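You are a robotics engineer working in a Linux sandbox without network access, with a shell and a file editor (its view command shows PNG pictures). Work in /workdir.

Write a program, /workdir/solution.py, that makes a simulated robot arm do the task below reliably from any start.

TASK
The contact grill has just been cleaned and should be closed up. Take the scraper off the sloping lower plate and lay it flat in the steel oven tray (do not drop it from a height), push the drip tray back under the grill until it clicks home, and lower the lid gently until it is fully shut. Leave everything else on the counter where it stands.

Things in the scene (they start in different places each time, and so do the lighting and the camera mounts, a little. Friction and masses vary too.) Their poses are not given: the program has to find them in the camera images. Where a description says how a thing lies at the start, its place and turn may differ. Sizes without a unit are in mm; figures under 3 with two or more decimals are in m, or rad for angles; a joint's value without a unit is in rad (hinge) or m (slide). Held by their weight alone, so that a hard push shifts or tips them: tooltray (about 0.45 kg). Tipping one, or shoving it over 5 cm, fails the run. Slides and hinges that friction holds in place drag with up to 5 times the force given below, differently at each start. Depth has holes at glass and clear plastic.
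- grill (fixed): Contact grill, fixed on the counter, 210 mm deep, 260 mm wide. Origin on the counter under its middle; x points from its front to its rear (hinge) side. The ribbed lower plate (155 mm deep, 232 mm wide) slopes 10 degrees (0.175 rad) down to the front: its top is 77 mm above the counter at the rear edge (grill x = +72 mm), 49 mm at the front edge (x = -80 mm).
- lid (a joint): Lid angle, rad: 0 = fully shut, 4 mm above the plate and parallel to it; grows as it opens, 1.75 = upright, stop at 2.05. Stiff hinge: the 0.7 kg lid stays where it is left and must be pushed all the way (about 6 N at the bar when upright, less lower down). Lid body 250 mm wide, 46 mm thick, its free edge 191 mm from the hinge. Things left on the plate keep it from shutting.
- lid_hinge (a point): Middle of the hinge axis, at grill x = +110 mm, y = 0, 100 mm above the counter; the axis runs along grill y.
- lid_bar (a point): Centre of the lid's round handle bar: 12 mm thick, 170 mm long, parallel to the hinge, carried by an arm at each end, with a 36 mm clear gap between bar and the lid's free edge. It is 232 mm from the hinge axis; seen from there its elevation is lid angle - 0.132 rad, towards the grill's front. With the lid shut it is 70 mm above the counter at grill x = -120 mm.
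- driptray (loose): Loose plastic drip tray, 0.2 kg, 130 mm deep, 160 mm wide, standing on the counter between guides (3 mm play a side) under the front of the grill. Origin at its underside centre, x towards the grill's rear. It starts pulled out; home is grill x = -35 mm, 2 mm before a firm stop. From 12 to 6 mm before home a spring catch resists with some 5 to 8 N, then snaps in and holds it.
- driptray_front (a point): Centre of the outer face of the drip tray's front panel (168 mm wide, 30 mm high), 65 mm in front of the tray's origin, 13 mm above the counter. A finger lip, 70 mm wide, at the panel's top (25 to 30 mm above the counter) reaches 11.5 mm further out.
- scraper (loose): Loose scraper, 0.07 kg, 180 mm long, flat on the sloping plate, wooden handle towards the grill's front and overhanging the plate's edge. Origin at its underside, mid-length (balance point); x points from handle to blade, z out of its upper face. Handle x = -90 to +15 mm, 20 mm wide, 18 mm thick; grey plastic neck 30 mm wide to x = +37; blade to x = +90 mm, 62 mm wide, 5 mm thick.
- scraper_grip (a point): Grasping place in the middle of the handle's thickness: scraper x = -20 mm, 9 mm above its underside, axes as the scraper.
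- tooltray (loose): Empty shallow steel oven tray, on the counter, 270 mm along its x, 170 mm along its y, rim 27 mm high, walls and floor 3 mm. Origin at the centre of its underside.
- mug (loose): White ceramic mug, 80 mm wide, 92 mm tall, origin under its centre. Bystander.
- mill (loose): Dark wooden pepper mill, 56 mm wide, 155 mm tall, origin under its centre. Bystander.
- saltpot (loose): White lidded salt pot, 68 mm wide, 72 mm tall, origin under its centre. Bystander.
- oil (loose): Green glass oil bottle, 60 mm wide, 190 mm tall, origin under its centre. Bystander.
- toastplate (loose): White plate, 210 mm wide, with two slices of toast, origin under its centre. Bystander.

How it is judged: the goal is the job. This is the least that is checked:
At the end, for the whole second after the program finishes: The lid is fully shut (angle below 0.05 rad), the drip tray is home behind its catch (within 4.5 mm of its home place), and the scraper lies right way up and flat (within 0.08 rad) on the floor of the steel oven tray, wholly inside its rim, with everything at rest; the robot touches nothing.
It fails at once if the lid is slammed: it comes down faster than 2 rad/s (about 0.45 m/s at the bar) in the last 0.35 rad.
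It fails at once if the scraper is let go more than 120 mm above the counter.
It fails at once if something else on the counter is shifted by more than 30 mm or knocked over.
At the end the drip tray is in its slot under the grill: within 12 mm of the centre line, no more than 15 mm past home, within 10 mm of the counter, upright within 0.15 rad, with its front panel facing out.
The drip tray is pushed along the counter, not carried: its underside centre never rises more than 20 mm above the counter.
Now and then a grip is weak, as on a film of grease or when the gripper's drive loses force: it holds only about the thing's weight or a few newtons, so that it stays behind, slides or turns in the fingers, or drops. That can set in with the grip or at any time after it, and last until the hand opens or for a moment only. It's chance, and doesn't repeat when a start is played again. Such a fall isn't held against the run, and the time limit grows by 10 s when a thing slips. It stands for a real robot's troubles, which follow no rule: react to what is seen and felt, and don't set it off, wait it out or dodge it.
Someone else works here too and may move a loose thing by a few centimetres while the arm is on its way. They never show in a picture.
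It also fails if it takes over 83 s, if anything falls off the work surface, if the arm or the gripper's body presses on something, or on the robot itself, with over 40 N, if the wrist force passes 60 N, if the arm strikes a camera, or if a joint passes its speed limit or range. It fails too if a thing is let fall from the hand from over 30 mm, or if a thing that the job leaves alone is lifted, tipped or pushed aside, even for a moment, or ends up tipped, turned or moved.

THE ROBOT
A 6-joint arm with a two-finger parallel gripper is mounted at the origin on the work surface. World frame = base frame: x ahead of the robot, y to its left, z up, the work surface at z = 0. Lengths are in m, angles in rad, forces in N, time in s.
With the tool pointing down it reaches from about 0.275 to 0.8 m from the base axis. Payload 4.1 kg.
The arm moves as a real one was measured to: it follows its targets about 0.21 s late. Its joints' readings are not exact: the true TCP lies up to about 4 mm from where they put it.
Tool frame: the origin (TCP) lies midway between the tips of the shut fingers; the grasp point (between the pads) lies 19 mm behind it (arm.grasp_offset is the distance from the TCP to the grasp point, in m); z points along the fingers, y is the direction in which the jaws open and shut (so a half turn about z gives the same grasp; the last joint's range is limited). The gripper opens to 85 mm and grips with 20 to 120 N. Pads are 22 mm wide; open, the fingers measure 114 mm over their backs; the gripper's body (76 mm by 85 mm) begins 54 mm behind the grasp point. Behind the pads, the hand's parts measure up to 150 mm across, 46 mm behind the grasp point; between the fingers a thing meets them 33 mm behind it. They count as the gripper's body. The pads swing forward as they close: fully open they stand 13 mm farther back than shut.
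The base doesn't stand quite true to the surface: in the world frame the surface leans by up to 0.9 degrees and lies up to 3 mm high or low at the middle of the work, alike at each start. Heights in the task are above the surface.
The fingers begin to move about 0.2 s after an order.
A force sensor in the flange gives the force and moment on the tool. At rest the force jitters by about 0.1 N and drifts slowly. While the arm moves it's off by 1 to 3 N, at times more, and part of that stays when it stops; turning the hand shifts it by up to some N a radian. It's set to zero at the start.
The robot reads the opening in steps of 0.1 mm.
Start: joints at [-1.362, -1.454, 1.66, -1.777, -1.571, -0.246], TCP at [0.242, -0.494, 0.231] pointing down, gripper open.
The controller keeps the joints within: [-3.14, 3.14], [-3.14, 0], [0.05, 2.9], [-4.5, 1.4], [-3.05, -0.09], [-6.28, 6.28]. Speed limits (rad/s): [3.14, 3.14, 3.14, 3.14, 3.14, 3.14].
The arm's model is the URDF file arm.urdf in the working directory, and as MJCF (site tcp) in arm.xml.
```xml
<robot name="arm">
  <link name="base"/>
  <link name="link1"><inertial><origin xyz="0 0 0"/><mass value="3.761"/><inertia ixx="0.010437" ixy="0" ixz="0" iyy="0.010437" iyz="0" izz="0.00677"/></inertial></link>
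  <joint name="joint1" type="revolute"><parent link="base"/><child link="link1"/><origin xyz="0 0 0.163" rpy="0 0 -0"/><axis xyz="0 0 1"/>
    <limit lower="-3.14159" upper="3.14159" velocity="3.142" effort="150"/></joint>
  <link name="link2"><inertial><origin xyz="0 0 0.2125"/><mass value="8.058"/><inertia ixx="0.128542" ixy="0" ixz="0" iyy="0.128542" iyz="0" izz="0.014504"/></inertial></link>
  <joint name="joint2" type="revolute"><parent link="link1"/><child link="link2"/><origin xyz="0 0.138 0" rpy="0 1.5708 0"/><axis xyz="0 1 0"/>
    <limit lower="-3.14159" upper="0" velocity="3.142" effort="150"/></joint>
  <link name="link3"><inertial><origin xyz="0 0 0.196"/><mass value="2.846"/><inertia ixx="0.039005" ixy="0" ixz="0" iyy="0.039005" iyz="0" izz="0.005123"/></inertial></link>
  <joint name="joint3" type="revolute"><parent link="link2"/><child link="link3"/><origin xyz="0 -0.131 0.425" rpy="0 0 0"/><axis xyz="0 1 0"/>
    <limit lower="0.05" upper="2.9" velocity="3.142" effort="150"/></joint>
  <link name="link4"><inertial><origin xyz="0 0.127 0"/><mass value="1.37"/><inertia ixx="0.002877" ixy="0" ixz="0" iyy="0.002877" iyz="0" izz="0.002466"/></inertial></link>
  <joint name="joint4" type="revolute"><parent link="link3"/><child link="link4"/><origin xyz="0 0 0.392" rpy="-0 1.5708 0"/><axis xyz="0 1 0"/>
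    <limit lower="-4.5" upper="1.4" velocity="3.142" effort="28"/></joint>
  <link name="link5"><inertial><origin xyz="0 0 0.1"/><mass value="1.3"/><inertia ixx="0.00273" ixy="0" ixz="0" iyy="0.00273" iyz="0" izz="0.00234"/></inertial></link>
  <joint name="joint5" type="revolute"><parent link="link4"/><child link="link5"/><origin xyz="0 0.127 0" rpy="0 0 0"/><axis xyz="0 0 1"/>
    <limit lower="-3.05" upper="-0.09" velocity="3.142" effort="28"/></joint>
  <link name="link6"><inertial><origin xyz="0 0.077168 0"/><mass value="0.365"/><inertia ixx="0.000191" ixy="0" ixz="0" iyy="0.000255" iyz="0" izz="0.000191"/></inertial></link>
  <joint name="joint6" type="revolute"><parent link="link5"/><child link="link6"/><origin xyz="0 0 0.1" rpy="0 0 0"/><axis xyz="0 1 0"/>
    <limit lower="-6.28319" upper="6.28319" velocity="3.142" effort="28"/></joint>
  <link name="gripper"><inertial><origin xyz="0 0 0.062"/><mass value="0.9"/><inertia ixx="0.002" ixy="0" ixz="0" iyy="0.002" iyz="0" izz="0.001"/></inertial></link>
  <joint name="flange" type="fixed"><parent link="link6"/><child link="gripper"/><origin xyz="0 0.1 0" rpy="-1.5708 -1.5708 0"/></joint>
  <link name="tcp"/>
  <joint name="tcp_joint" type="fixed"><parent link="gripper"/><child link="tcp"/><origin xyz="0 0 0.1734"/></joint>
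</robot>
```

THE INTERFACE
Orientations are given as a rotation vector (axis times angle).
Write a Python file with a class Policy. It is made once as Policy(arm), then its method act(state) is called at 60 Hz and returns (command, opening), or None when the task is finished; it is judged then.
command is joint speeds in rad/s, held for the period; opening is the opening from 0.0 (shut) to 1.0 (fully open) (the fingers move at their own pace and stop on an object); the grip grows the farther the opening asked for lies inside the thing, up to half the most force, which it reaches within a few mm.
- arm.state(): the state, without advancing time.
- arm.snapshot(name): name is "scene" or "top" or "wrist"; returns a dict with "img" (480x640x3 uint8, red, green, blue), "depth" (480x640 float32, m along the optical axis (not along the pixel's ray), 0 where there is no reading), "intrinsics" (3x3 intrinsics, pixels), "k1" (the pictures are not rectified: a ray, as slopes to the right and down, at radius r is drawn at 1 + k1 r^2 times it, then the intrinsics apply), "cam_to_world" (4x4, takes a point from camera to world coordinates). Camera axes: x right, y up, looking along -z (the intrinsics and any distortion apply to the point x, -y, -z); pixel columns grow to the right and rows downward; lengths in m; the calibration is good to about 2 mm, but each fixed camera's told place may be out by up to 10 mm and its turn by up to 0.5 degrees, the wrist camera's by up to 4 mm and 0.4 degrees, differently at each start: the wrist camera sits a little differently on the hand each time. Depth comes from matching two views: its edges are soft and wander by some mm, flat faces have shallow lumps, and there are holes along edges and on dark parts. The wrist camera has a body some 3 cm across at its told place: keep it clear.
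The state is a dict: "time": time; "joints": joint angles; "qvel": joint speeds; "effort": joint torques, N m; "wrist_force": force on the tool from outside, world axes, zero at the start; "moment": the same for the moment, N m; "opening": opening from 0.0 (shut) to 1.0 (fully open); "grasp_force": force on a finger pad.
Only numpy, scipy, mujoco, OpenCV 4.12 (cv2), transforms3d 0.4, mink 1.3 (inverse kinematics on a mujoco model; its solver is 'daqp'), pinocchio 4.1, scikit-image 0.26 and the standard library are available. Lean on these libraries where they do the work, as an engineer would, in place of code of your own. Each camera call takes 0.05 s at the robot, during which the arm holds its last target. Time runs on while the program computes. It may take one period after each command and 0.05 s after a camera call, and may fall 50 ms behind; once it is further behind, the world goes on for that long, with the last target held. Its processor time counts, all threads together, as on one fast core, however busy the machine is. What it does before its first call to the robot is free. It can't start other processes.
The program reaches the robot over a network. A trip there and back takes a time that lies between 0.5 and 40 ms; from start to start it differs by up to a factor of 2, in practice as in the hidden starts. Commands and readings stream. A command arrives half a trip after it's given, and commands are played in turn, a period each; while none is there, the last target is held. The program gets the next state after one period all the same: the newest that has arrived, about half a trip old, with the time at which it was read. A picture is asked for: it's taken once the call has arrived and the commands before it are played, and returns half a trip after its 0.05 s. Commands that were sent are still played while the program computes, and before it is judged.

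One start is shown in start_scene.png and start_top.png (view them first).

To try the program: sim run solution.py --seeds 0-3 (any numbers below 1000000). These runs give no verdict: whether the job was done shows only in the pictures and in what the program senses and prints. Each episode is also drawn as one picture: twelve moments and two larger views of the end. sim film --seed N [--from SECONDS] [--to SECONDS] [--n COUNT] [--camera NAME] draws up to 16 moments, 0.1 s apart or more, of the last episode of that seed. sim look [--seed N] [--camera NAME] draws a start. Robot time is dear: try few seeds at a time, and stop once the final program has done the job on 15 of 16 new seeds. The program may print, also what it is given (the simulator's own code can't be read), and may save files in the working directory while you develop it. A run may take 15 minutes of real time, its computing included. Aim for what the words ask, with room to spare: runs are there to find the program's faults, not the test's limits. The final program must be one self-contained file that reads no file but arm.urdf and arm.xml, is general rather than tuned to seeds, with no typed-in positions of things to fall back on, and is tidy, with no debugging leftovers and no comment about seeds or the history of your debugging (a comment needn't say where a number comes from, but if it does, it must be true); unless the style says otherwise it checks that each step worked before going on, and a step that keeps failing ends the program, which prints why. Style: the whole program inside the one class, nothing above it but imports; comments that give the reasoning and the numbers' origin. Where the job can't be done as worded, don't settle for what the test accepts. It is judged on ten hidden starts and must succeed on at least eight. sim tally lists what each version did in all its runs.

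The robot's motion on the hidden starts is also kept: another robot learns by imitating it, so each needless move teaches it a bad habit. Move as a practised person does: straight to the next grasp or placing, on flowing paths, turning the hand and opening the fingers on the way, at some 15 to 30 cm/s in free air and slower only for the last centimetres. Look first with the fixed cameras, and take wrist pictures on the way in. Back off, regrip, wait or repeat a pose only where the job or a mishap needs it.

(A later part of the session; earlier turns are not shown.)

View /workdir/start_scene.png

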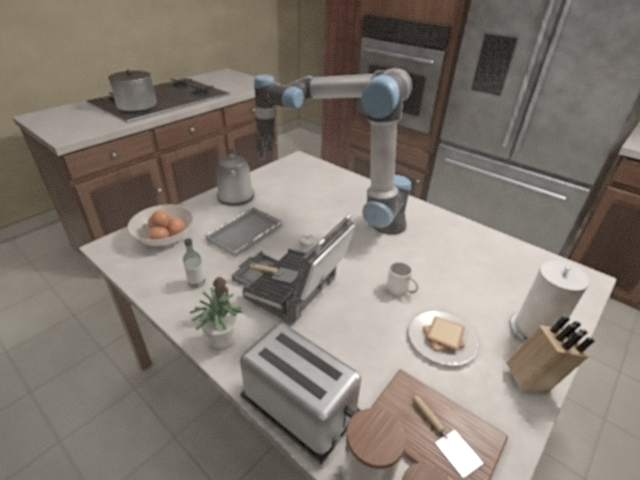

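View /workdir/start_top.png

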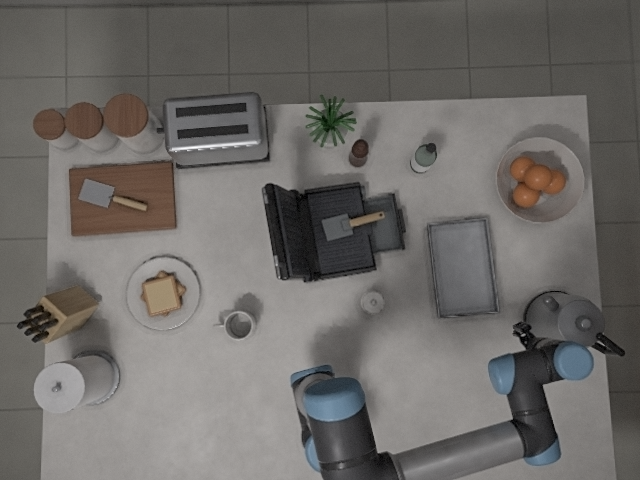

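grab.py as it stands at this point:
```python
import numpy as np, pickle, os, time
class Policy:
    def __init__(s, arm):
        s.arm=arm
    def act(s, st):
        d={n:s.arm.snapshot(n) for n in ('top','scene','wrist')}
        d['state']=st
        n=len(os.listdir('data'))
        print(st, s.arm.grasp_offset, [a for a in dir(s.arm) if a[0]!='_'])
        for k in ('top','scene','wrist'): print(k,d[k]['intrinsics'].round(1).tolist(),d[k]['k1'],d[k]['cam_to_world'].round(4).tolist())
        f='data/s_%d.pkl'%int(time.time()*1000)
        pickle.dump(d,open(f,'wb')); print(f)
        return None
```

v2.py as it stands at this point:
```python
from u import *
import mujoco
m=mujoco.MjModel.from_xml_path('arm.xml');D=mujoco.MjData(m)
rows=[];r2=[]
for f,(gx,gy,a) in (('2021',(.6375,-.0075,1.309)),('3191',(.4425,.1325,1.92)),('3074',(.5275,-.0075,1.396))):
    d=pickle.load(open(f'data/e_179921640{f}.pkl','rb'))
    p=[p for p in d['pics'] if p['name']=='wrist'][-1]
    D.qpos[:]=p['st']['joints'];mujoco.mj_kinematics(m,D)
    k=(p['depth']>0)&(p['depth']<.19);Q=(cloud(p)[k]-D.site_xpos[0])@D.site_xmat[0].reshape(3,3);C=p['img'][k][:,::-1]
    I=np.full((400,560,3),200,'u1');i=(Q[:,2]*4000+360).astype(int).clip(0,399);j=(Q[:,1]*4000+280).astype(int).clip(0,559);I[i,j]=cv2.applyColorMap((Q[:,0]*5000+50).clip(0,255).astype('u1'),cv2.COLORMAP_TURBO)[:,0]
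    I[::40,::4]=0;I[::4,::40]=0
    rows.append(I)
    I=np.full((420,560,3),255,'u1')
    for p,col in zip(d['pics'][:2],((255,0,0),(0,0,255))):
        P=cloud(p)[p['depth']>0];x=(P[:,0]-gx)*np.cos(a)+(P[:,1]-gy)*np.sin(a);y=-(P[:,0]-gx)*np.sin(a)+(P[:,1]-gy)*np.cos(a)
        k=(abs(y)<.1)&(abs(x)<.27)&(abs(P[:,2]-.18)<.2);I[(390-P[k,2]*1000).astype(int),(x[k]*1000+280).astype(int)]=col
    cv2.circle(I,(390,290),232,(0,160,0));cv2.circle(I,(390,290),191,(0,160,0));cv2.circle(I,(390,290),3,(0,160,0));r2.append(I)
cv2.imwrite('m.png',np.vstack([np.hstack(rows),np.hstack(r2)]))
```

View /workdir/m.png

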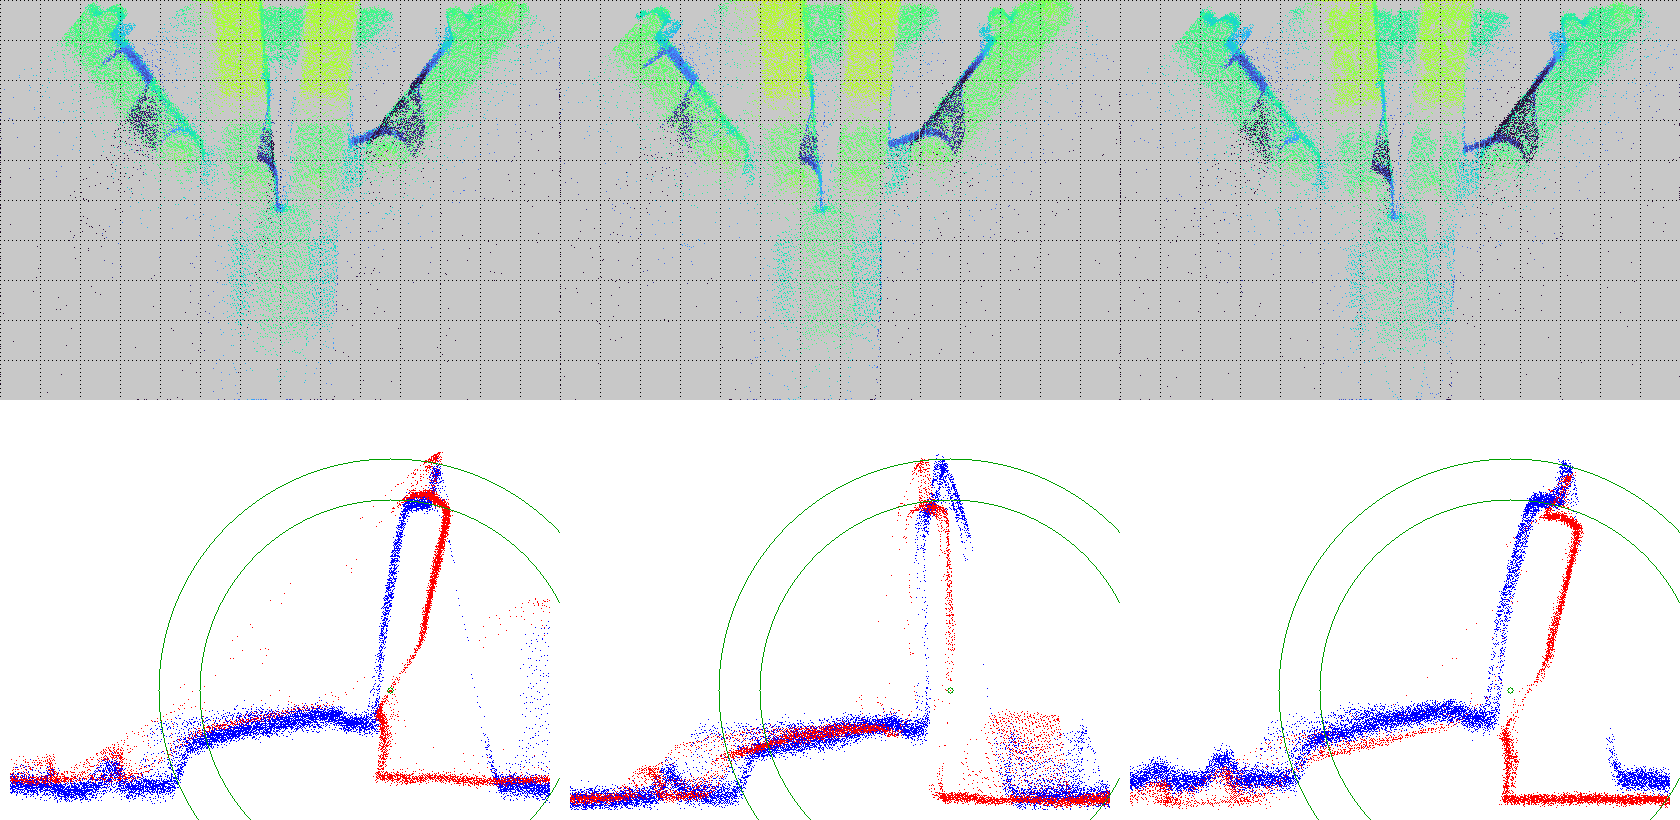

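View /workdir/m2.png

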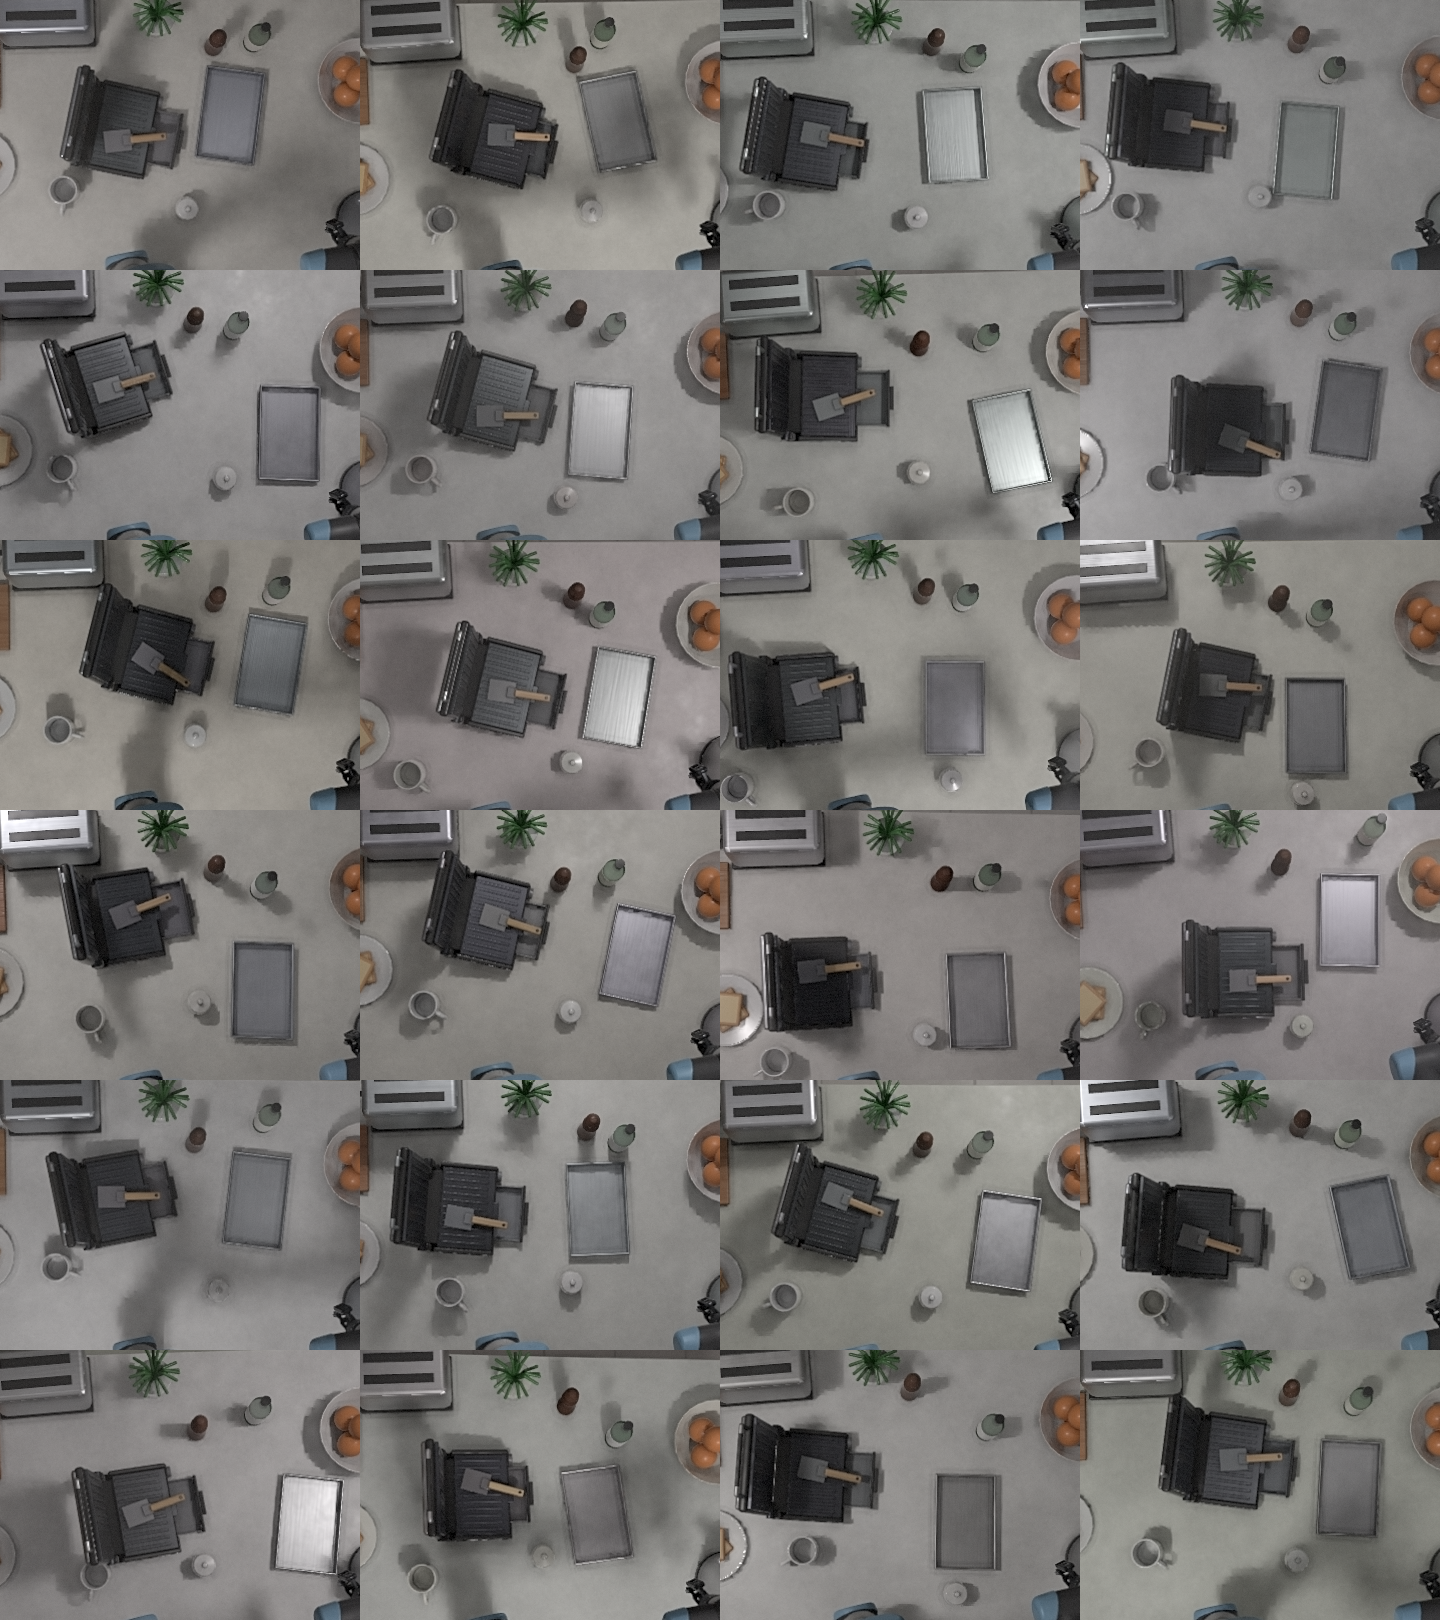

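```bash
cd /workdir; cat > solution.py <<'E'
from types import SimpleNamespace

import cv2
import mink
import mujoco
import numpy as np
from scipy import ndimage
from scipy.spatial.transform import Rotation


class Policy:
    """Closes up a contact grill: scraper into the oven tray, drip tray home, lid down.

    The job is one generator that advances by one control period per `yield`.
    A frame is a 4x4 matrix (thing to world). A hand pose is the vector
    (x, y, z, yaw, tilt about world x, tilt about world y), so that moves can
    overlap and add up to one flowing path. Units: m, rad, N, s.
    """

    DT = 1 / 60
    LAG = 0.22          # measured: 0.10 s of dead time, then a 0.12 s first-order lag
    RAMP = 0.35         # time a move takes to gain or lose its speed
    FAST = 0.27         # free air
    TURN = 1.5          # rad/s of the hand; the joints may do 3.14
    TRIES = 4

    # From the task's description.
    SLOPE = 0.175
    HINGE = np.array([0.110, 0.0, 0.100])
    BAR_RADIUS = 0.232
    LIP_HOME = -0.1115  # grill x of the lip's edge at home: -35 - 65 - 11.5 mm
    HANDLE_TOP = 0.018
    # The plate's top lies 16 mm under the hinge, measured along its normal. A 4 mm gap
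    # and 46 mm of lid put the lid's faces 12 mm under and 34 mm over the hinge.
    LID_FACES = (-0.012, 0.034)

    # The grip is 5 mm nearer the balance point than the named place, which leaves less
    # torque on the pads. Fingertips stay 4 mm above the scraper's underside.
    GRIP = np.array([-0.015, 0.0, 0.004])
    AJAR = 0.55         # 47 mm: 13 mm to spare on each side of the handle

    def __init__(self, arm):
        self.arm = arm
        self.model = mujoco.MjModel.from_xml_path("arm.xml")
        self.solver = mink.Configuration(self.model)
        self.reading = mink.Configuration(self.model)
        self.task = mink.FrameTask("tcp", "site", position_cost=1.0, orientation_cost=0.3)
        self.limits = [mink.ConfigurationLimit(self.model)]
        self.rays = {}
        self.moves = []
        self.forces = []
        self.clock = 0.0
        self.opening = 1.0
        self.job = None

    def act(self, state):
        self.state = state
        self.hand = self.forward(state["joints"])
        self.forces = self.forces[-29:] + [np.array(state["wrist_force"])]
        if self.job is None:
            self.target = np.array(state["joints"], float)
            self.goal = np.r_[self.hand[:3, 3], self.heading(self.hand), 0.0, 0.0]
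            self.job = self.work()
        try:
            next(self.job)
        except StopIteration:
            return None
        except RuntimeError as why:
            print("Giving up:", why)
            return None
        self.clock += self.DT
        return self.joint_speeds(), self.opening

    # ------------------------------------------------------------------ the job

    def work(self):
        self.survey()
        yield from self.stow_scraper()
        yield from self.push_drip_tray()
        yield from self.shut_lid()
        print("Done: scraper in the oven tray, drip tray home, lid shut.")

    def survey(self):
        """Rough places of everything from the top camera, which may be 25 mm out."""
        view = self.look("top")
        counter = self.fit_counter(view.points)
        points = self.local(counter, view.points)
        # The arm's reach, with a margin for the things' own size.
        near = (np.hypot(points[:, 0], points[:, 1]) < 0.95) & (points[:, 0] > 0.15) & (points[:, 2] > -0.03)
        points, wood = points[near], view.wood[near]
        self.grill = counter @ self.find_grill(points)
        self.tray = counter @ self.find_tray(points, np.radians(np.arange(0, 180, 4)))

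        points = self.local(self.grill, self.world(counter, points))
        x, y, z = points.T
        self.lid_angle = self.fit_lid(points)
        # Things that stand taller than the carried scraper flies, the grill's lid apart.
        self.tall = self.world(self.grill, points[(z > 0.09) & (z < 0.25) & ((abs(y) > 0.14) | (x < -0.15))][::3])
        # Only wood over the plate counts: there is a look-alike on the cutting board.
        handle = points[wood & (abs(x + 0.06) < 0.13) & (abs(y) < 0.115) & (z > 0.03) & (z < 0.11), :2]
        if len(handle) < 40:
            raise RuntimeError("no scraper handle to be seen on the grill")
        along = np.linalg.svd(handle - handle.mean(0), full_matrices=False)[2][0]
        along *= np.sign(along[0])
        x, y = handle.mean(0) + 0.0375 * along
        self.scraper = self.grill @ self.frame(
            [x, y, self.plate_height(x)], [*along, 0], [-np.sin(self.SLOPE), 0, np.cos(self.SLOPE)])
        self.grill_is_exact = False

    def stow_scraper(self):
        for _ in range(self.TRIES):
            trouble = (yield from self.pick()) or (yield from self.carry()) or (yield from self.lay_down())
            if not trouble:
                return
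            print(f"{self.state['time']:.1f} s: {trouble}")
            yield from self.find_scraper_again()
        raise RuntimeError(f"could not put the scraper into the oven tray: {trouble}")

    def over_grip(self, height, back=0.0):
        """Hand square to the scraper, the camera on the handle's side and so away from the lid."""
        spot = self.world(self.scraper, self.GRIP + [-back, 0, height])
        return self.pose(spot, -self.scraper[:3, 0], self.scraper[:3, 2])

    def pick(self):
        """Grasp the handle. Like the steps after it, returns what went wrong, or None."""
        if not self.grill_is_exact:
            # With the fingers wide the camera sees the whole plate between them.
            yield from self.go(self.over_grip(0.14, back=0.05), early=0.0)
            yield from self.go(self.over_grip(0.10, back=0.015), 0.2)
            view = self.look()
            self.refine_grill(view)
            self.track_scraper(view)
        self.opening = self.AJAR
        # Pictures all the way in, because someone may move the scraper meanwhile.
        for height, speed in ((0.05, 0.16), (0.028, 0.09)):
            for _ in range(self.TRIES):
                aim = self.over_grip(height)
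                yield from self.go(aim, speed)
                if not self.track_scraper(self.look()):
                    return "lost sight of the scraper"
                if np.linalg.norm(self.over_grip(height)[:3] - aim[:3]) < 0.008:
                    break
        rest = self.force(12)
        blocked = lambda: (self.force() - rest) @ self.scraper[:3, 2] > 8
        if (yield from self.go(self.over_grip(0), 0.06, stop=blocked)) or (yield from self.wait(self.RAMP, blocked)):
            return "the fingers landed on something"
        self.opening = 0.0  # the fingers start 0.2 s later, just as the arm arrives
        yield from self.wait(1.0, lambda: self.state["grasp_force"] > 15)
        if not self.holding():
            return "the fingers missed the handle"
        self.held = np.linalg.inv(self.hand) @ self.scraper
        return None

    def holding(self):
        return 0.014 < self.state["opening"] * 0.085 < 0.029  # the handle is 20 mm wide

    def over_tray(self, height):
        """Hand pose that holds the scraper level, `height` over the middle of the tray's floor."""
        laid = self.tray @ self.frame([0, 0, 0.003 + height], [self.blade_end, 0, 0])
        hand = laid @ np.linalg.inv(self.held)
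        return self.pose(hand[:3, 3], hand[:3, 0], -hand[:3, 2])

    def carry(self):
        """Take the scraper over the tray, low, so that a slip is no long fall."""
        lifted = self.goal + [0, 0, 0.045, 0, 0, 0]
        lifted[2] = max(lifted[2], self.grill[2, 3] + 0.10)  # over the 72 mm salt pot
        # The scraper fits only lengthwise: take the shorter turn if that swings clear.
        options = []
        for self.blade_end in (1, -1):
            end = self.over_tray(0.09)
            room = self.clearance(np.vstack([np.linspace(lifted, end, 10), self.over_tray(0)]), with_scraper=True)
            options.append((min(room, 0.04), -abs(end[3] - lifted[3]), self.blade_end))
        self.blade_end = max(options)[2]

        lost = lambda: not self.holding()
        if (yield from self.go(lifted, 0.16, stop=lost)):
            return "the scraper slipped out"
        for share, height in ((0.6, 0.09), (1.0, 0.085), (1.0, 0.05)):
            if (yield from self.go(self.goal + share * (self.over_tray(height) - self.goal), stop=lost)):
                return "the scraper slipped out"
            view = self.look()
            self.track_tray(view)
            self.scraper = self.hand @ self.held
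            if self.track_scraper(view, reach=0.03):
                self.held = np.linalg.inv(view.hand) @ self.scraper
        return None

    def lay_down(self):
        rest = self.force(12)
        landed = lambda: (self.force() - rest)[2] > 4 or not self.holding()
        if np.linalg.norm((self.over_tray(0.05) - self.goal)[:2]) > 0.015:
            yield from self.go(self.over_tray(0.05))
        if not (yield from self.go(self.over_tray(0.005), 0.10, stop=landed)):
            yield from self.go(self.over_tray(-0.012), 0.014, stop=landed)
        self.scraper = self.hand @ self.held
        self.opening = self.AJAR
        yield from self.wait(0.8, lambda: self.state["opening"] > 0.3)
        yield from self.go(self.goal + [0, 0, 0.065, 0, 0, 0], 0.2)
        yield from self.wait(0.12)
        view = self.look()
        if not self.track_scraper(view):
            return "the scraper is not where it was laid"
        self.track_tray(view)
        return None if self.scraper_is_stowed() else "the scraper does not lie flat in the tray"

    def scraper_is_stowed(self):
        outline = [[-0.09, -0.01, 0], [-0.09, 0.01, 0], [0.09, -0.031, 0], [0.09, 0.031, 0]]
        corners = self.local(self.tray, self.world(self.scraper, np.array(outline)))
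        return bool((abs(corners[:, :2]) < [0.132, 0.082]).all() and (corners[:, 2] < 0.013).all())

    def find_scraper_again(self):
        self.opening = self.AJAR
        yield from self.go(self.goal + [0, 0, 0.08, 0, 0, 0], 0.2)
        yield from self.wait(0.5)
        if not self.track_scraper(self.look(), reach=0.25):
            raise RuntimeError("the scraper is nowhere to be seen")

    def push_drip_tray(self):
        """Push on the lip with the back of the shut fingers."""
        side = np.sign(self.rotation(self.goal)[:, 0] @ self.grill[:3, 1])  # the camera's side

        def at(x, z, lean):
            return self.pose(self.world(self.grill, [x, 0, z]), side * self.grill[:3, 1],
                             self.grill[:3, :3] @ [0, -side * np.sin(lean), np.cos(lean)])

        # Leaning the hand swings the camera away from a bottle beside the grill.
        lean = max((0.0, 0.2, 0.4), key=lambda lean: min(0.04, self.clearance(
            [at(x, 0.02, lean) for x in np.linspace(self.lip - 0.02, self.LIP_HOME, 4)])))
        self.opening = 0.0
        for _ in range(self.TRIES):
            yield from self.go(at(self.lip - 0.02, 0.07, lean))
            yield from self.go(at(self.lip - 0.02, 0.05, lean), 0.1)
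            lip, top, gap = self.find_lip(self.look())
            self.lip = lip
            x, z = lip - min(0.022, gap / 2), top - 0.011
            if abs(x - self.local(self.grill, self.goal[:3])[0]) > 0.008:
                yield from self.go(at(x, 0.05, lean), 0.15)
            rest = self.force(12)
            yield from self.go(at(x, z, lean), 0.09, early=-0.15, stop=lambda: (self.force() - rest)[2] > 8)
            resists = lambda: (rest - self.force()) @ self.grill[:3, 0] > 16
            if not (yield from self.go(at(self.LIP_HOME - 0.022, z, lean), 0.09, stop=resists)):
                yield from self.go(at(self.LIP_HOME + 0.005, z, lean), 0.012, stop=resists)
            yield from self.go(self.goal + np.r_[self.grill[:3, :3] @ [-0.02, 0, 0.05], 0, 0, 0], 0.2)
            yield from self.wait(0.1)
            self.lip = self.find_lip(self.look())[0]
            if self.lip > self.LIP_HOME - 0.004:
                return
            print(f"{self.state['time']:.1f} s: the drip tray is {1000 * (self.LIP_HOME - self.lip):.0f} mm short")
        raise RuntimeError("the drip tray does not go home")

    def lid_axes(self, angle):
        """In the grill's frame: along the lid towards its free edge, and out of its back."""
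        rise = angle - self.SLOPE
        return np.array([-np.cos(rise), 0, np.sin(rise)]), np.array([np.sin(rise), 0, np.cos(rise)])

    def on_lid(self, angle, radius, gap=0.0):
        """Hand pose with the fingertips' front edge on the lid's back, `radius` from the hinge."""
        along, out = self.lid_axes(angle)
        slant = np.radians(np.interp(angle, [0, 2.05], [85, 28]))
        up = along * np.cos(slant) + out * np.sin(slant)
        rear = out * np.cos(slant) - along * np.sin(slant)
        spot = self.HINGE + radius * along + (self.LID_FACES[1] + gap) * out + 0.011 * rear
        return self.pose(self.world(self.grill, spot), self.grill[:3, :3] @ rear, self.grill[:3, :3] @ up)

    def shut_lid(self):
        radius = 0.165
        along, out = self.lid_axes(self.lid_angle)
        behind = self.on_lid(self.lid_angle, radius, 0.02)
        start = self.goal.copy()
        bar = self.HINGE + self.BAR_RADIUS * along + 0.01 * out
        for spot, share in ((bar + [-0.07, 0, 0.04], 0.55), (bar + [0.045, 0, 0.035], 0.85)):
            yield from self.go(np.r_[self.world(self.grill, spot), (start + share * (behind - start))[3:]])
        self.lid_angle = self.fit_lid(self.local(self.grill, self.look().points))
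        angle = self.lid_angle + 0.1
        yield from self.go(self.on_lid(angle, radius), 0.2)
        rest = self.force(12)
        rate = 0.0
        while angle > -0.06:
            rate = min(rate + 1.5 * self.DT, 0.8, max(0.04, 3.0 * (angle - 0.02)))
            angle -= rate * self.DT
            self.goal = self.on_lid(angle, radius)
            if angle < 0.1 and np.linalg.norm(self.force() - rest) > 42:
                self.halt()
                break
            yield
        yield from self.go(self.goal + [0, 0, 0.06, 0, 0, 0], 0.15)
        yield from self.wait(0.6)
        self.lid_angle = self.fit_lid(self.local(self.grill, self.look().points))

    # ------------------------------------------------------------------ motion

    def go(self, pose, speed=FAST, stop=None, early=0.0):
        """Straight move. Returns as it begins to brake, so that the next move blends in.

        Halts and returns True if `stop()` comes true on the way.
        """
        step = pose - self.goal
        duration = max(np.linalg.norm(step[:3]) / speed, np.linalg.norm(step[3:]) / self.TURN, 0.1)
        self.moves.append((self.clock, duration, step))
        self.goal = pose.copy()
        stopped = yield from self.wait(duration - early, stop)
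        if stopped:
            self.halt()
        return stopped

    def wait(self, duration, stop=None):
        for _ in range(round(duration / self.DT)):
            if stop is not None and stop():
                return True
            yield
        return False

    def halt(self):
        """Set the target back to where the hand is, since it runs on for the arm's lag."""
        now = self.pose(self.hand[:3, 3], self.hand[:3, 0], -self.hand[:3, 2])
        self.moves = []
        self.goal = now

    def joint_speeds(self):
        def ramped(t):  # distance covered at unit speed, gained along half a cosine wave
            if t >= self.RAMP:
                return t - self.RAMP / 2
            return max(t, 0) / 2 - self.RAMP / (2 * np.pi) * np.sin(np.pi * max(t, 0) / self.RAMP)

        self.moves = [move for move in self.moves if self.clock < move[0] + move[1] + self.RAMP]
        pose = self.goal.copy()
        for start, duration, step in self.moves:
            t = self.clock - start
            pose -= step * (1 - (ramped(t) - ramped(t - duration)) / duration)
        self.task.set_target(mink.SE3.from_rotation_and_translation(mink.SO3.from_matrix(self.rotation(pose)), pose[:3]))
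        self.solver.update(self.target)
        for _ in range(2):
            rate = mink.solve_ik(self.solver, [self.task], self.DT, "daqp", damping=1e-6, limits=self.limits)
            self.solver.integrate_inplace(rate, self.DT)
        speeds = (self.solver.q - self.target) / self.DT
        speeds /= max(1.0, abs(speeds).max() / 2.4)
        self.target += speeds * self.DT
        return speeds

    def force(self, samples=3):
        return np.mean(self.forces[-samples:], axis=0)

    def clearance(self, poses, with_scraper=False):
        """Least distance from hand (as balls) to the tall things (as posts) over some poses."""
        balls = [[0.079, 0.02, -0.141, 0.02], [0, 0.04, -0.08, 0.04], [0, -0.04, -0.08, 0.04], [0, 0, -0.14, 0.045]]
        if with_scraper:
            balls += [[0.07, 0, 0, 0.012], [-0.06, 0, 0, 0.033], [-0.09, 0, 0, 0.035]]
        balls = np.array(balls)
        centres = np.stack([pose[:3] + balls[:, :3] @ self.rotation(pose).T for pose in poses])
        posts = self.tall[np.linalg.norm(self.tall[:, :2] - centres[..., :2].mean((0, 1)), axis=1) < 0.4]
        apart = centres[:, :, None] - posts
        apart[..., 2] = apart[..., 2].clip(0, None)
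        return (np.linalg.norm(apart, axis=-1) - balls[:, 3:]).min(initial=1.0)

    # ------------------------------------------------------------------ geometry

    def forward(self, joints):
        self.reading.update(np.asarray(joints, float))
        return self.reading.get_transform_frame_to_world("tcp", "site").as_matrix()

    @staticmethod
    def frame(origin, x_axis, z_axis=(0, 0, 1)):
        z = np.array(z_axis) / np.linalg.norm(z_axis)
        y = np.cross(z, x_axis)
        y /= np.linalg.norm(y)
        return np.vstack([np.column_stack([np.cross(y, z), y, z, origin]), [0, 0, 0, 1]])

    @staticmethod
    def world(frame, points):
        return np.asarray(points) @ frame[:3, :3].T + frame[:3, 3]

    @staticmethod
    def local(frame, points):
        return (np.asarray(points) - frame[:3, 3]) @ frame[:3, :3]

    @staticmethod
    def heading(frame):
        return np.arctan2(frame[1, 0], frame[0, 0])

    @staticmethod
    def rotation(pose):
        return (Rotation.from_rotvec([pose[4], pose[5], 0]) * Rotation.from_euler("xz", [np.pi, pose[3]])).as_matrix()

    def pose(self, spot, camera_side, up):
        """Hand pose with the TCP at `spot`, the wrist towards `up` and tool x towards `camera_side`."""
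        tilt = np.array([-up[1], up[0], 0]) * np.arccos(min(up[2], 1.0)) / max(np.hypot(up[0], up[1]), 1e-9)
        side = Rotation.from_rotvec(-tilt).apply(camera_side)
        turn = (np.arctan2(side[1], side[0]) - self.goal[3] + np.pi) % (2 * np.pi) - np.pi
        return np.r_[spot, self.goal[3] + turn, tilt[:2]]

    def plate_height(self, x):
        return 0.049 + (x + 0.080) * np.tan(self.SLOPE)

    # ------------------------------------------------------------------ vision

    def look(self, camera="wrist"):
        """One picture as world points, each marked if it has the colour of pale wood."""
        shot = self.arm.snapshot(camera)
        stride = 2 if camera == "wrist" else 1
        if camera not in self.rays:
            pixels = np.mgrid[:480:stride, :640:stride][::-1].transpose(1, 2, 0).astype(np.float32)
            slopes = cv2.undistortPoints(pixels.reshape(-1, 1, 2), np.array(shot["intrinsics"]),
                                         np.array([shot["k1"], 0, 0, 0])).reshape(pixels.shape)
            self.rays[camera] = np.dstack([slopes[..., 0], -slopes[..., 1], -np.ones(pixels.shape[:2])])
        depth = np.ascontiguousarray(shot["depth"][::stride, ::stride])
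        valid = depth > 0
        hsv = cv2.cvtColor(np.ascontiguousarray(shot["img"][::stride, ::stride]), cv2.COLOR_RGB2HSV)
        wood = cv2.inRange(hsv, (8, 55, 50), (28, 190, 255))
        blobs = cv2.connectedComponents(wood)[1]
        camera_frame = np.array(shot["cam_to_world"])
        hand = None
        if camera == "wrist":
            # Soft depth edges leave points hanging in the air: drop those on steps of over 12 mm.
            box = np.ones((3, 3), np.uint8)
            valid &= cv2.dilate(depth, box) - cv2.erode(np.where(valid, depth, 9).astype(np.float32), box) < 0.012
            hand = camera_frame @ np.linalg.inv(self.camera_mount)
        points = self.world(camera_frame, self.rays[camera][valid] * depth[valid][:, None])
        blobs = blobs[valid]
        if camera == "wrist":
            x, y, z = self.local(hand, points).T
            keep = (blobs > 0) | (z > 0.003) | (abs(x) > 0.045) | (abs(y) > 0.08)  # not the hand itself
            points, blobs = points[keep], blobs[keep]
        elif not hasattr(self, "camera_mount"):
            self.camera_mount = np.linalg.inv(self.hand) @ self.arm.snapshot("wrist")["cam_to_world"]
        return SimpleNamespace(points=points, blobs=blobs, wood=blobs > 0, hand=hand)

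    def fit_plane(self, points, guess, tolerances):
        """Coefficients of z = a x + b y + c, through the points ever nearer to it."""
        design = np.c_[points[:, :2], np.ones(len(points))]
        for tolerance in tolerances:
            near = abs(points[:, 2] - design @ guess) < tolerance
            if near.sum() < 30:
                return None
            guess = np.linalg.lstsq(design[near], points[near, 2], rcond=None)[0]
        return guess

    def fit_counter(self, points, tolerances=(0.02, 0.012, 0.008)):
        points = points[abs(points[:, 2]) < 0.04][::9]
        plane = self.fit_plane(points, [0, 0, np.median(points[:, 2])], tolerances)
        if plane is None:
            raise RuntimeError("the counter is not in view")
        return self.frame([0, 0, plane[2]], [1, 0, 0], [-plane[0], -plane[1], 1])

    @staticmethod
    def height_map(points, cell, ceiling):
        """Mean height per cell (NaN where unseen), and the place of the first cell's middle."""
        corner = points[:, :2].min(0)
        index = np.round((points[:, :2] - corner) / cell).astype(int)
        shape = index.max(0) + 1
        flat = index[:, 0] * shape[1] + index[:, 1]
        count = np.bincount(flat, minlength=shape.prod()).astype(float)
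        count[count == 0] = np.nan
        return (np.bincount(flat, points[:, 2].clip(0, ceiling), shape.prod()) / count).reshape(shape), corner

    def best_match(self, score, corner, cell, half, angles):
        """Slide and turn a template over a map. `score(x, y)` gets the template's own coordinates."""
        grid = np.mgrid[-half:half + 1, -half:half + 1] * cell
        found = []
        for angle in angles:
            c, s = np.cos(angle), np.sin(angle)
            scores = score(c * grid[0] + s * grid[1], c * grid[1] - s * grid[0])
            index = np.unravel_index(scores.argmax(), scores.shape)
            found.append((scores[index], *(corner + (np.array(index) + half) * cell), angle))
        value, x, y, angle = max(found)
        return value, self.frame([x, y, 0], [np.cos(angle), np.sin(angle), 0])

    def find_grill(self, points):
        """Match the heights of a sloping plate with a lid behind it and bare counter around it."""
        heights, corner = self.height_map(points, 0.005, 0.11)
        nearest = ndimage.distance_transform_edt(np.isnan(heights), return_distances=False, return_indices=True)
        heights = heights[tuple(nearest)].astype(np.float32)

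        def score(x, y):
            body = (x > -0.085) & (abs(y) < 0.13)
            model = body * np.where(x < 0.098, np.minimum(self.plate_height(x), 0.07), 0.11)
            used = (x > -0.125) & (x < np.where(abs(y) < 0.12, 0.115, 0.06)) & (abs(y) < 0.155)
            return -cv2.matchTemplate(heights, model.astype(np.float32), cv2.TM_SQDIFF,
                                      mask=used.astype(np.float32)) / used.sum()

        angle = self.heading(self.best_match(score, corner, 0.005, 40, np.radians(np.arange(0, 360, 12)))[1])
        value, grill = self.best_match(score, corner, 0.005, 40, angle + np.radians(np.arange(-8, 9, 2)))
        if value < -0.02 ** 2:
            raise RuntimeError("no open grill to be seen")
        return grill

    def find_tray(self, points, angles, cell=0.005):
        """Match a thin rim, 267 by 167 mm along its middle, with low ground on both sides."""
        heights, corner = self.height_map(points, cell, 0.06)
        rim = np.where(heights < 0.035, heights.clip(0, 0.02) / 0.02, 0.0)
        rim = np.where(np.isnan(heights), 0.15, rim).astype(np.float32)

        def score(x, y):
            off = np.maximum(abs(x) - 0.1335, abs(y) - 0.0835)
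            ridge, flanks = np.exp(-(off / 0.005) ** 2), np.exp(-((abs(off) - 0.016) / 0.005) ** 2)
            return cv2.matchTemplate(rim, (ridge / ridge.sum() - flanks / flanks.sum()).astype(np.float32), cv2.TM_CCORR)

        value, tray = self.best_match(score, corner, cell, 36, angles)
        self.tray_score = value
        return tray

    def track_tray(self, view):
        """Update the oven tray's frame, searching 70 mm and 0.3 rad around the last one."""
        points = self.local(self.tray, view.points[~view.wood])
        x, y, _ = self.local(self.grill, view.points[~view.wood]).T
        points = points[(abs(points[:, :2]) < 0.25).all(1) & ((x < self.lip - 0.005) | (abs(y) > 0.09))]
        floor = points[(abs(points) < [0.11, 0.06, 0.012]).all(1), 2]
        if len(floor) < 300:
            return
        level = np.median(floor) - 0.003
        points = np.vstack([points - [0, 0, level], [[-0.25, -0.25, 0], [0.25, 0.25, 0]]])
        shift = self.find_tray(points, np.arange(-0.3, 0.31, 0.05))
        shift[2, 3] = level
        if self.tray_score > 0.15:
            self.tray = self.tray @ shift

    def refine_grill(self, view):
        """The grill's frame from the wrist camera, which shares the arm's own errors."""
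        counter = self.fit_counter(view.points, (0.008, 0.004, 0.002))
        origin = self.world(counter, self.local(counter, self.grill[:3, 3]) * [1, 1, 0])
        grill = self.frame(origin, self.grill[:3, 0], counter[:3, 2])
        points = view.points[(abs(self.local(grill, view.points) - [0, 0, 0.065]) < [0.14, 0.17, 0.03]).all(1) & ~view.wood]
        for band in (0.03, 0.012, 0.008):
            # Lengthwise from the plate's front edge (x = -80 mm), beside the spout in its middle.
            x, y, z = self.local(grill, points).T
            plate = (abs(y) > 0.035) & (abs(y) < 0.09) & (z > 0.045) & (z < 0.056) & (x < 0)
            if plate.sum() < 50:
                raise RuntimeError("the grill's plate is not in view")
            grill = grill @ self.frame([np.percentile(x[plate], 3) + 0.080, 0, 0], [1, 0, 0])
            # Sideways and turn from the two cheeks: in the wrist pictures they stand
            # 9 mm over the plate at y = +-122 mm.
            x, y, z = self.local(grill, points).T
            cheek = (abs(z - self.plate_height(x) - 0.0095) < 0.004) & (abs(abs(y) - 0.122) < band) & (abs(x + 0.01) < 0.065)
            if cheek.sum() < 50:
                raise RuntimeError("the grill's sides are not in view")
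            turn, offset = np.polyfit(x[cheek], y[cheek] - np.sign(y[cheek]) * 0.122, 1)
            grill = grill @ self.frame([0, offset, 0], [1, turn, 0])
        # What the top camera saw is out by the same shift.
        shift = grill[:3, 3] - self.grill[:3, 3]
        self.tall = self.tall + shift
        self.scraper[:3, 3] += shift
        self.tray = self.frame(self.world(counter, self.local(counter, self.tray[:3, 3] + shift) * [1, 1, 0]),
                               self.tray[:3, 0], counter[:3, 2])
        self.grill, self.grill_is_exact = grill, True
        self.lip = self.find_lip(view)[0]

    def find_lip(self, view):
        """Grill x of the drip tray's lip, its height, and the free length in front of it."""
        x, y, z = self.local(self.grill, view.points).T
        strip = (abs(y) < 0.032) & (x > -0.30) & (x < -0.095) & (z > 0.018) & (z < 0.037)
        x, z = x[strip], z[strip]
        # Lip and panel make a 17 mm deep ledge, far deeper than the oven tray's rim.
        starts = np.arange(-0.30, -0.10, 0.001)
        count = np.convolve(np.histogram(x[z > 0.024], np.r_[starts, -0.10])[0], np.ones(15))[14:]
        if count.max() < 25:
            raise RuntimeError("the drip tray's lip is not in view")
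        ledge = abs(x - starts[count.argmax()] - 0.007) < 0.013
        top = np.median(z[ledge])
        lip = np.percentile(x[ledge & (z > top - 0.003)], 3)
        ahead = np.sort(x[x < lip - 0.008])
        return lip, top, lip - ahead[-5] if len(ahead) > 10 else 1.0

    def track_scraper(self, view, reach=0.08):
        """Update the scraper's frame from the top face of its handle. False if not seen."""
        expected = self.world(self.scraper, [-0.04, 0, self.HANDLE_TOP])
        found = []
        for blob in np.flatnonzero(np.bincount(view.blobs)[1:] > 80) + 1:
            wood = view.points[view.blobs == blob]
            middle = wood.mean(0)
            along = np.linalg.svd(wood - middle, full_matrices=False)[2][0]
            face = self.frame(middle, along, np.cross(along, np.cross([0, 0, 1], along)))
            size = np.ptp(np.percentile(self.local(face, wood), [1, 99], axis=0), axis=0)
            if 0.045 < size[0] < 0.12 and size[1] < 0.03 and np.linalg.norm(middle - expected) < reach:
                found.append((np.linalg.norm(middle - expected), blob, face))
        if not found:
            return False
        _, blob, face = min(found)
        if face[:3, 0] @ self.scraper[:3, 0] < 0:
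            face = face @ np.diag([-1, -1, 1, 1])
        for _ in range(2):
            wood = self.local(face, view.points[view.blobs == blob])
            top = wood[wood[:, 2] > np.percentile(wood[:, 2], 70) - 0.003]
            slope, start = np.polyfit(top[:, 0], top[:, 1:], 1)
            face = face @ self.frame([0, *start], [1, *slope], [-slope[1], 0, 1])
        butt = np.percentile(self.local(face, view.points[view.blobs == blob])[:, 0], 0.5)
        scraper = face @ self.frame([butt + 0.090, 0, -self.HANDLE_TOP], [1, 0, 0])
        self.scraper = scraper
        return True

    def fit_lid(self, points):
        """The lid angle that puts most points (in the grill's frame) on the lid or its bar."""
        points = points[(abs(points[:, 1]) < 0.075) & (points[:, 2] > 0.085)] - self.HINGE
        points = points[abs(np.hypot(points[:, 0], points[:, 2]) - 0.16) < 0.085]
        if len(points) < 50:
            raise RuntimeError("the lid is not in view")
        points = points[::len(points) // 500 + 1]
        angles = np.arange(-0.05, 2.15, 0.005)
        axes = np.array([self.lid_axes(angle) for angle in angles])
        along, out = axes[:, 0] @ points.T, axes[:, 1] @ points.T
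        beyond, aside = along - 0.191, abs(out - np.mean(self.LID_FACES)) - 0.023
        body = np.hypot(beyond.clip(0), aside.clip(0)) - np.maximum(beyond, aside).clip(None, 0)
        bar = abs(np.hypot(along - self.BAR_RADIUS, out - 0.010) - 0.006)
        return angles[np.minimum(np.minimum(body, bar), 0.015).sum(1).argmin()]
E
cat > mk.py <<'E'
# builds dbg.py = solution + logging subclass
import sys
src=open('solution.py').read().replace('class Policy:','class Base:')
src+='''
import pickle,time
class Rec:
    def __init__(s,arm,o): s.a=arm;s.o=o
    def snapshot(s,n):
        p=s.a.snapshot(n); q=dict(p); q['name']=n; q['t']=s.o.state['time']; q['depth']=p['depth'].astype('f4'); q['mem']={k:np.copy(getattr(s.o,k)) for k in ('grill','tray','scraper','held','lip') if hasattr(s.o,k)}; q['joints']=s.o.state['joints']; s.o.pics.append(q); return p
class Policy(Base):
    def __init__(s,arm):
        s.pics=[];s.log=[];s.notes=[];super().__init__(Rec(arm,s))
        for n in ('track_scraper','track_tray','refine_grill','find_lip','fit_lid','survey'): s.wrap(n)
    def wrap(s,n):
        f=getattr(s,n)
        def g(*a,**k):
            t=time.process_time();r=f(*a,**k);t=time.process_time()-t
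            d=lambda F:'%.1f %.1f %.1f yaw %.1f pitch %.1f roll %.1f'%(*(F[:3,3]*1000),np.degrees(s.heading(F)),np.degrees(np.arcsin(F[2,0])),np.degrees(np.arcsin(F[2,1])))
            x={'track_scraper':lambda:d(s.scraper)+' | in hand '+d(np.diag([-1,1,-1,1])@np.linalg.inv(a[0].hand)@s.scraper) if a[0].hand is not None else '','track_tray':lambda:d(s.tray)+' %.2f'%getattr(s,'tray_score',0),'refine_grill':lambda:d(s.grill),'survey':lambda:'\\n  G '+d(s.grill)+'\\n  T '+d(s.tray)+' %.2f'%getattr(s,'tray_score',0)+'\\n  S '+d(s.scraper)}.get(n,lambda:'')()
            s.notes.append('%.2f %s (%.0fms) %s %s'%(s.state['time'],n,t*1000,np.round(r,4) if isinstance(r,(float,tuple)) else r,x)); return r
        setattr(s,n,g)
    def phase(s):
        g=s.job;n=[]
        while g is not None and g.gi_frame is not None: n.append(g.gi_code.co_name+':%d'%g.gi_frame.f_lineno); g=g.gi_yieldfrom
        return [x for x in n if x.split(':')[0] not in('go','wait')][-1] if n else ''
    def act(s,st):
        try: r=super().act(st)
        except Exception:
            import traceback;print(traceback.format_exc());r=None
        s.log.append((s.phase(),st,s.hand,s.forward(s.target)))
        if r is None:
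            f='data/r_%d.pkl'%(time.time()*1e6%1e11); pickle.dump(dict(log=s.log,pics=s.pics,notes=s.notes,grill=getattr(s,'grill',None)),open(f,'wb')); print(f)
            if VERB: print('\\n'.join(s.notes))
        return r
'''
src+='\nVERB=%s\n'%('q' not in sys.argv[1:2])
if len(sys.argv)>2: src+=open(sys.argv[2]).read()
open('dbg.py','w').write(src)
E
cat > off.py <<'E'
import pickle,numpy as np,time,importlib,solution
np.set_printoptions(precision=4,suppress=True,linewidth=200)
class A:
    def snapshot(s,n): return s.q[n]
for f in ('2021','3191','3074'):
    d=pickle.load(open(f'data/e_179921640{f}.pkl','rb'));a=A();P=solution.Policy(a);a.q={p['name']:p for p in d['pics'][:3]}
    P.hand=P.forward(d['pics'][0]['st']['joints']);t=time.process_time();P.survey();print('survey',time.process_time()-t,P.lid_angle,P.tray_score,len(P.tall))
    D=lambda F:np.r_[F[:3,3],np.degrees([P.heading(F),np.arcsin(F[2,0]),np.arcsin(F[2,1])])]
    print(' G',D(P.grill),'\n T',D(P.tray),'\n S',D(P.scraper))
    for p in [p for p in d['pics'][3:] if p['name']=='wrist']:
        a.q={'wrist':p};t=[time.process_time()];v=P.look();t+=[time.process_time()]
        P.refine_grill(v);t+=[time.process_time()];r=P.track_scraper(v);t+=[time.process_time()];P.track_tray(v);t+=[time.process_time()]
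        print((np.diff(t)*1000).round(),'G',D(P.grill)[:4],np.array(P.find_lip(v)),'S',r,D(P.scraper),'T',D(P.tray)[:4],round(P.tray_score,2))
E
python off.py
```

```text
survey 3.5318115949999997 1.939999999999999 0.3344691 3616
 G [ 0.635  -0.0147  0.002  76.0001  0.0613 -0.2277] 
 T [  0.425   -0.2847   0.0011 167.9999  -0.2297  -0.0533] 
 S [ 0.6601 -0.0572  0.0591 62.5464  9.8682  2.0861]
[ 79.  47.  16. 253.] G [ 0.6263 -0.0149  0.0001 75.8651] [-0.1712  0.0298  0.0473] S True [ 0.6539 -0.058   0.0573 61.8454  9.9871 -0.0296] T [  0.4174  -0.2801  -0.0013 167.9998] 0.49
[ 24.  22.   8. 113.] G [ 0.6269 -0.0155 -0.0006 75.6489] [-0.1724  0.0294  0.0441] S True [ 0.6548 -0.0568  0.0571 62.0792  9.9447 -0.0627] T [  0.4179  -0.2806  -0.0013 167.9997] 0.28
[25. 25.  9. 14.] G [ 0.6263 -0.0159 -0.0006 75.2821] [-0.1718  0.0297  0.0416] S True [ 0.6544 -0.0568  0.0567 61.9418  9.6532 -0.0489] T [  0.4173  -0.281   -0.0014 167.9998] 0.28
[27. 30.  8. 10.] G [ 0.6259 -0.0159 -0.0004 75.4205] [-0.1716  0.0296  1.    ] S True [ 0.6536 -0.0572  0.0569 61.877   9.8439  0.0111] T [  0.417   -0.281   -0.0011 167.9998] 0.28
[ 27.  29.   8. 127.] G [ 0.6253 -0.0167 -0.0014 75.119 ] [-0.1712  0.0289  0.0438] S True [ 0.6534 -0.0584  0.0554 61.6153  9.208   0.0414] T [  0.4164  -0.2818   0.0005 167.9933] 0.28
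survey 2.844222747 1.7499999999999991 0.29795876 3365
 G [  0.45     0.1207  -0.0066 112.0001   0.2311  -0.2594] 
 T [ 0.405  -0.3293 -0.0091  3.9991  0.1753  0.3   ] 
 S [  0.4392   0.0729   0.0492 112.1967  10.2571  -0.2858]
[ 62.  34.  29. 223.] G [  0.4511   0.1065  -0.0001 112.6762] [-0.1717  0.0295  1.    ] S True [  0.448    0.0551   0.0547 109.969   10.2291   0.0767] T [ 0.4157 -0.3378 -0.0005  6.8639] 0.21
[44. 35. 18. 14.] G [  0.4525   0.1064  -0.0001 113.2346] [-0.1716  0.0297  1.    ] S True [  0.4479   0.0562   0.0546 111.5942   9.8854  -0.0461] T [ 0.4171 -0.3379 -0.0004  6.8639] 0.21
[24. 23.  7.  9.] G [  0.4526   0.1063  -0.0009 112.7176] [-0.1717  0.0297  1.    ] S True [  0.4487   0.0567   0.054  110.5435   9.9067   0.0195] T [ 0.4172 -0.338  -0.0008  6.8639] 0.21
[24. 31.  9. 15.] G [  0.4526   0.1063  -0.001  112.5683] [-0.1694  0.0293  1.    ] S True [  0.4485   0.0559   0.0536 111.1118   9.9045  -0.0448] T [ 0.4173 -0.338  -0.0005  6.8639] 0.21
[ 24.  29.   3. 108.] G [  0.4502   0.1009  -0.0013 112.6903] [-0.1708  0.0296  1.    ] S True [  0.4455   0.0518   0.0538 110.8107   9.722   -0.0163] T [ 0.4148 -0.3434  0.0005  6.8641] 0.09
survey 3.0457417090000014 1.969999999999999 0.35721013 4373
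 G [ 0.53   -0.0149  0.0082 78.0006  0.108  -0.5464] 
 T [  0.465   -0.3299   0.0076 175.9999  -0.5561  -0.0309] 
 S [ 0.5029 -0.0532  0.0635 83.0062 10.0512 -1.3941]
[ 80.  47.  16. 222.] G [ 0.5107 -0.0144 -0.0031 79.1177] [-0.1824  0.0296  0.0496] S True [ 0.4889 -0.0546  0.0519 82.5785  9.73   -0.1346] T [  0.4507  -0.3298  -0.0031 175.999 ] 0.47
[ 46.  29.   7. 112.] G [ 0.5115 -0.0147 -0.0029 77.7282] [-0.1821  0.0295  0.0496] S True [ 0.4882 -0.0542  0.0526 83.6504  9.9389 -0.0968] T [  0.4465  -0.3297  -0.0026 175.9988] 0.26
[26. 29.  8. 11.] G [ 0.5108 -0.0151 -0.0031 78.5025] [-0.1824  0.0298  1.    ] S True [ 0.4884 -0.0545  0.0524 83.5565  9.7878 -0.0506] T [  0.4458  -0.3301  -0.0024 175.9989] 0.26
[21. 30.  8. 15.] G [ 0.511  -0.0154 -0.0028 78.2624] [-0.1825  0.0295  1.    ] S True [ 0.4877 -0.0717  0.1138 82.6182 56.3848  0.3334] T [  0.446   -0.3304  -0.0018 175.9988] 0.26
[ 31.  30.   7. 118.] G [ 0.5129 -0.0163 -0.0024 77.8653] [-0.1824  0.0285  0.0481] S True [ 0.49   -0.0548  0.0527 83.2625  9.9744  0.0877] T [  0.4479  -0.3313  -0.0031 175.9997] 0.43
```

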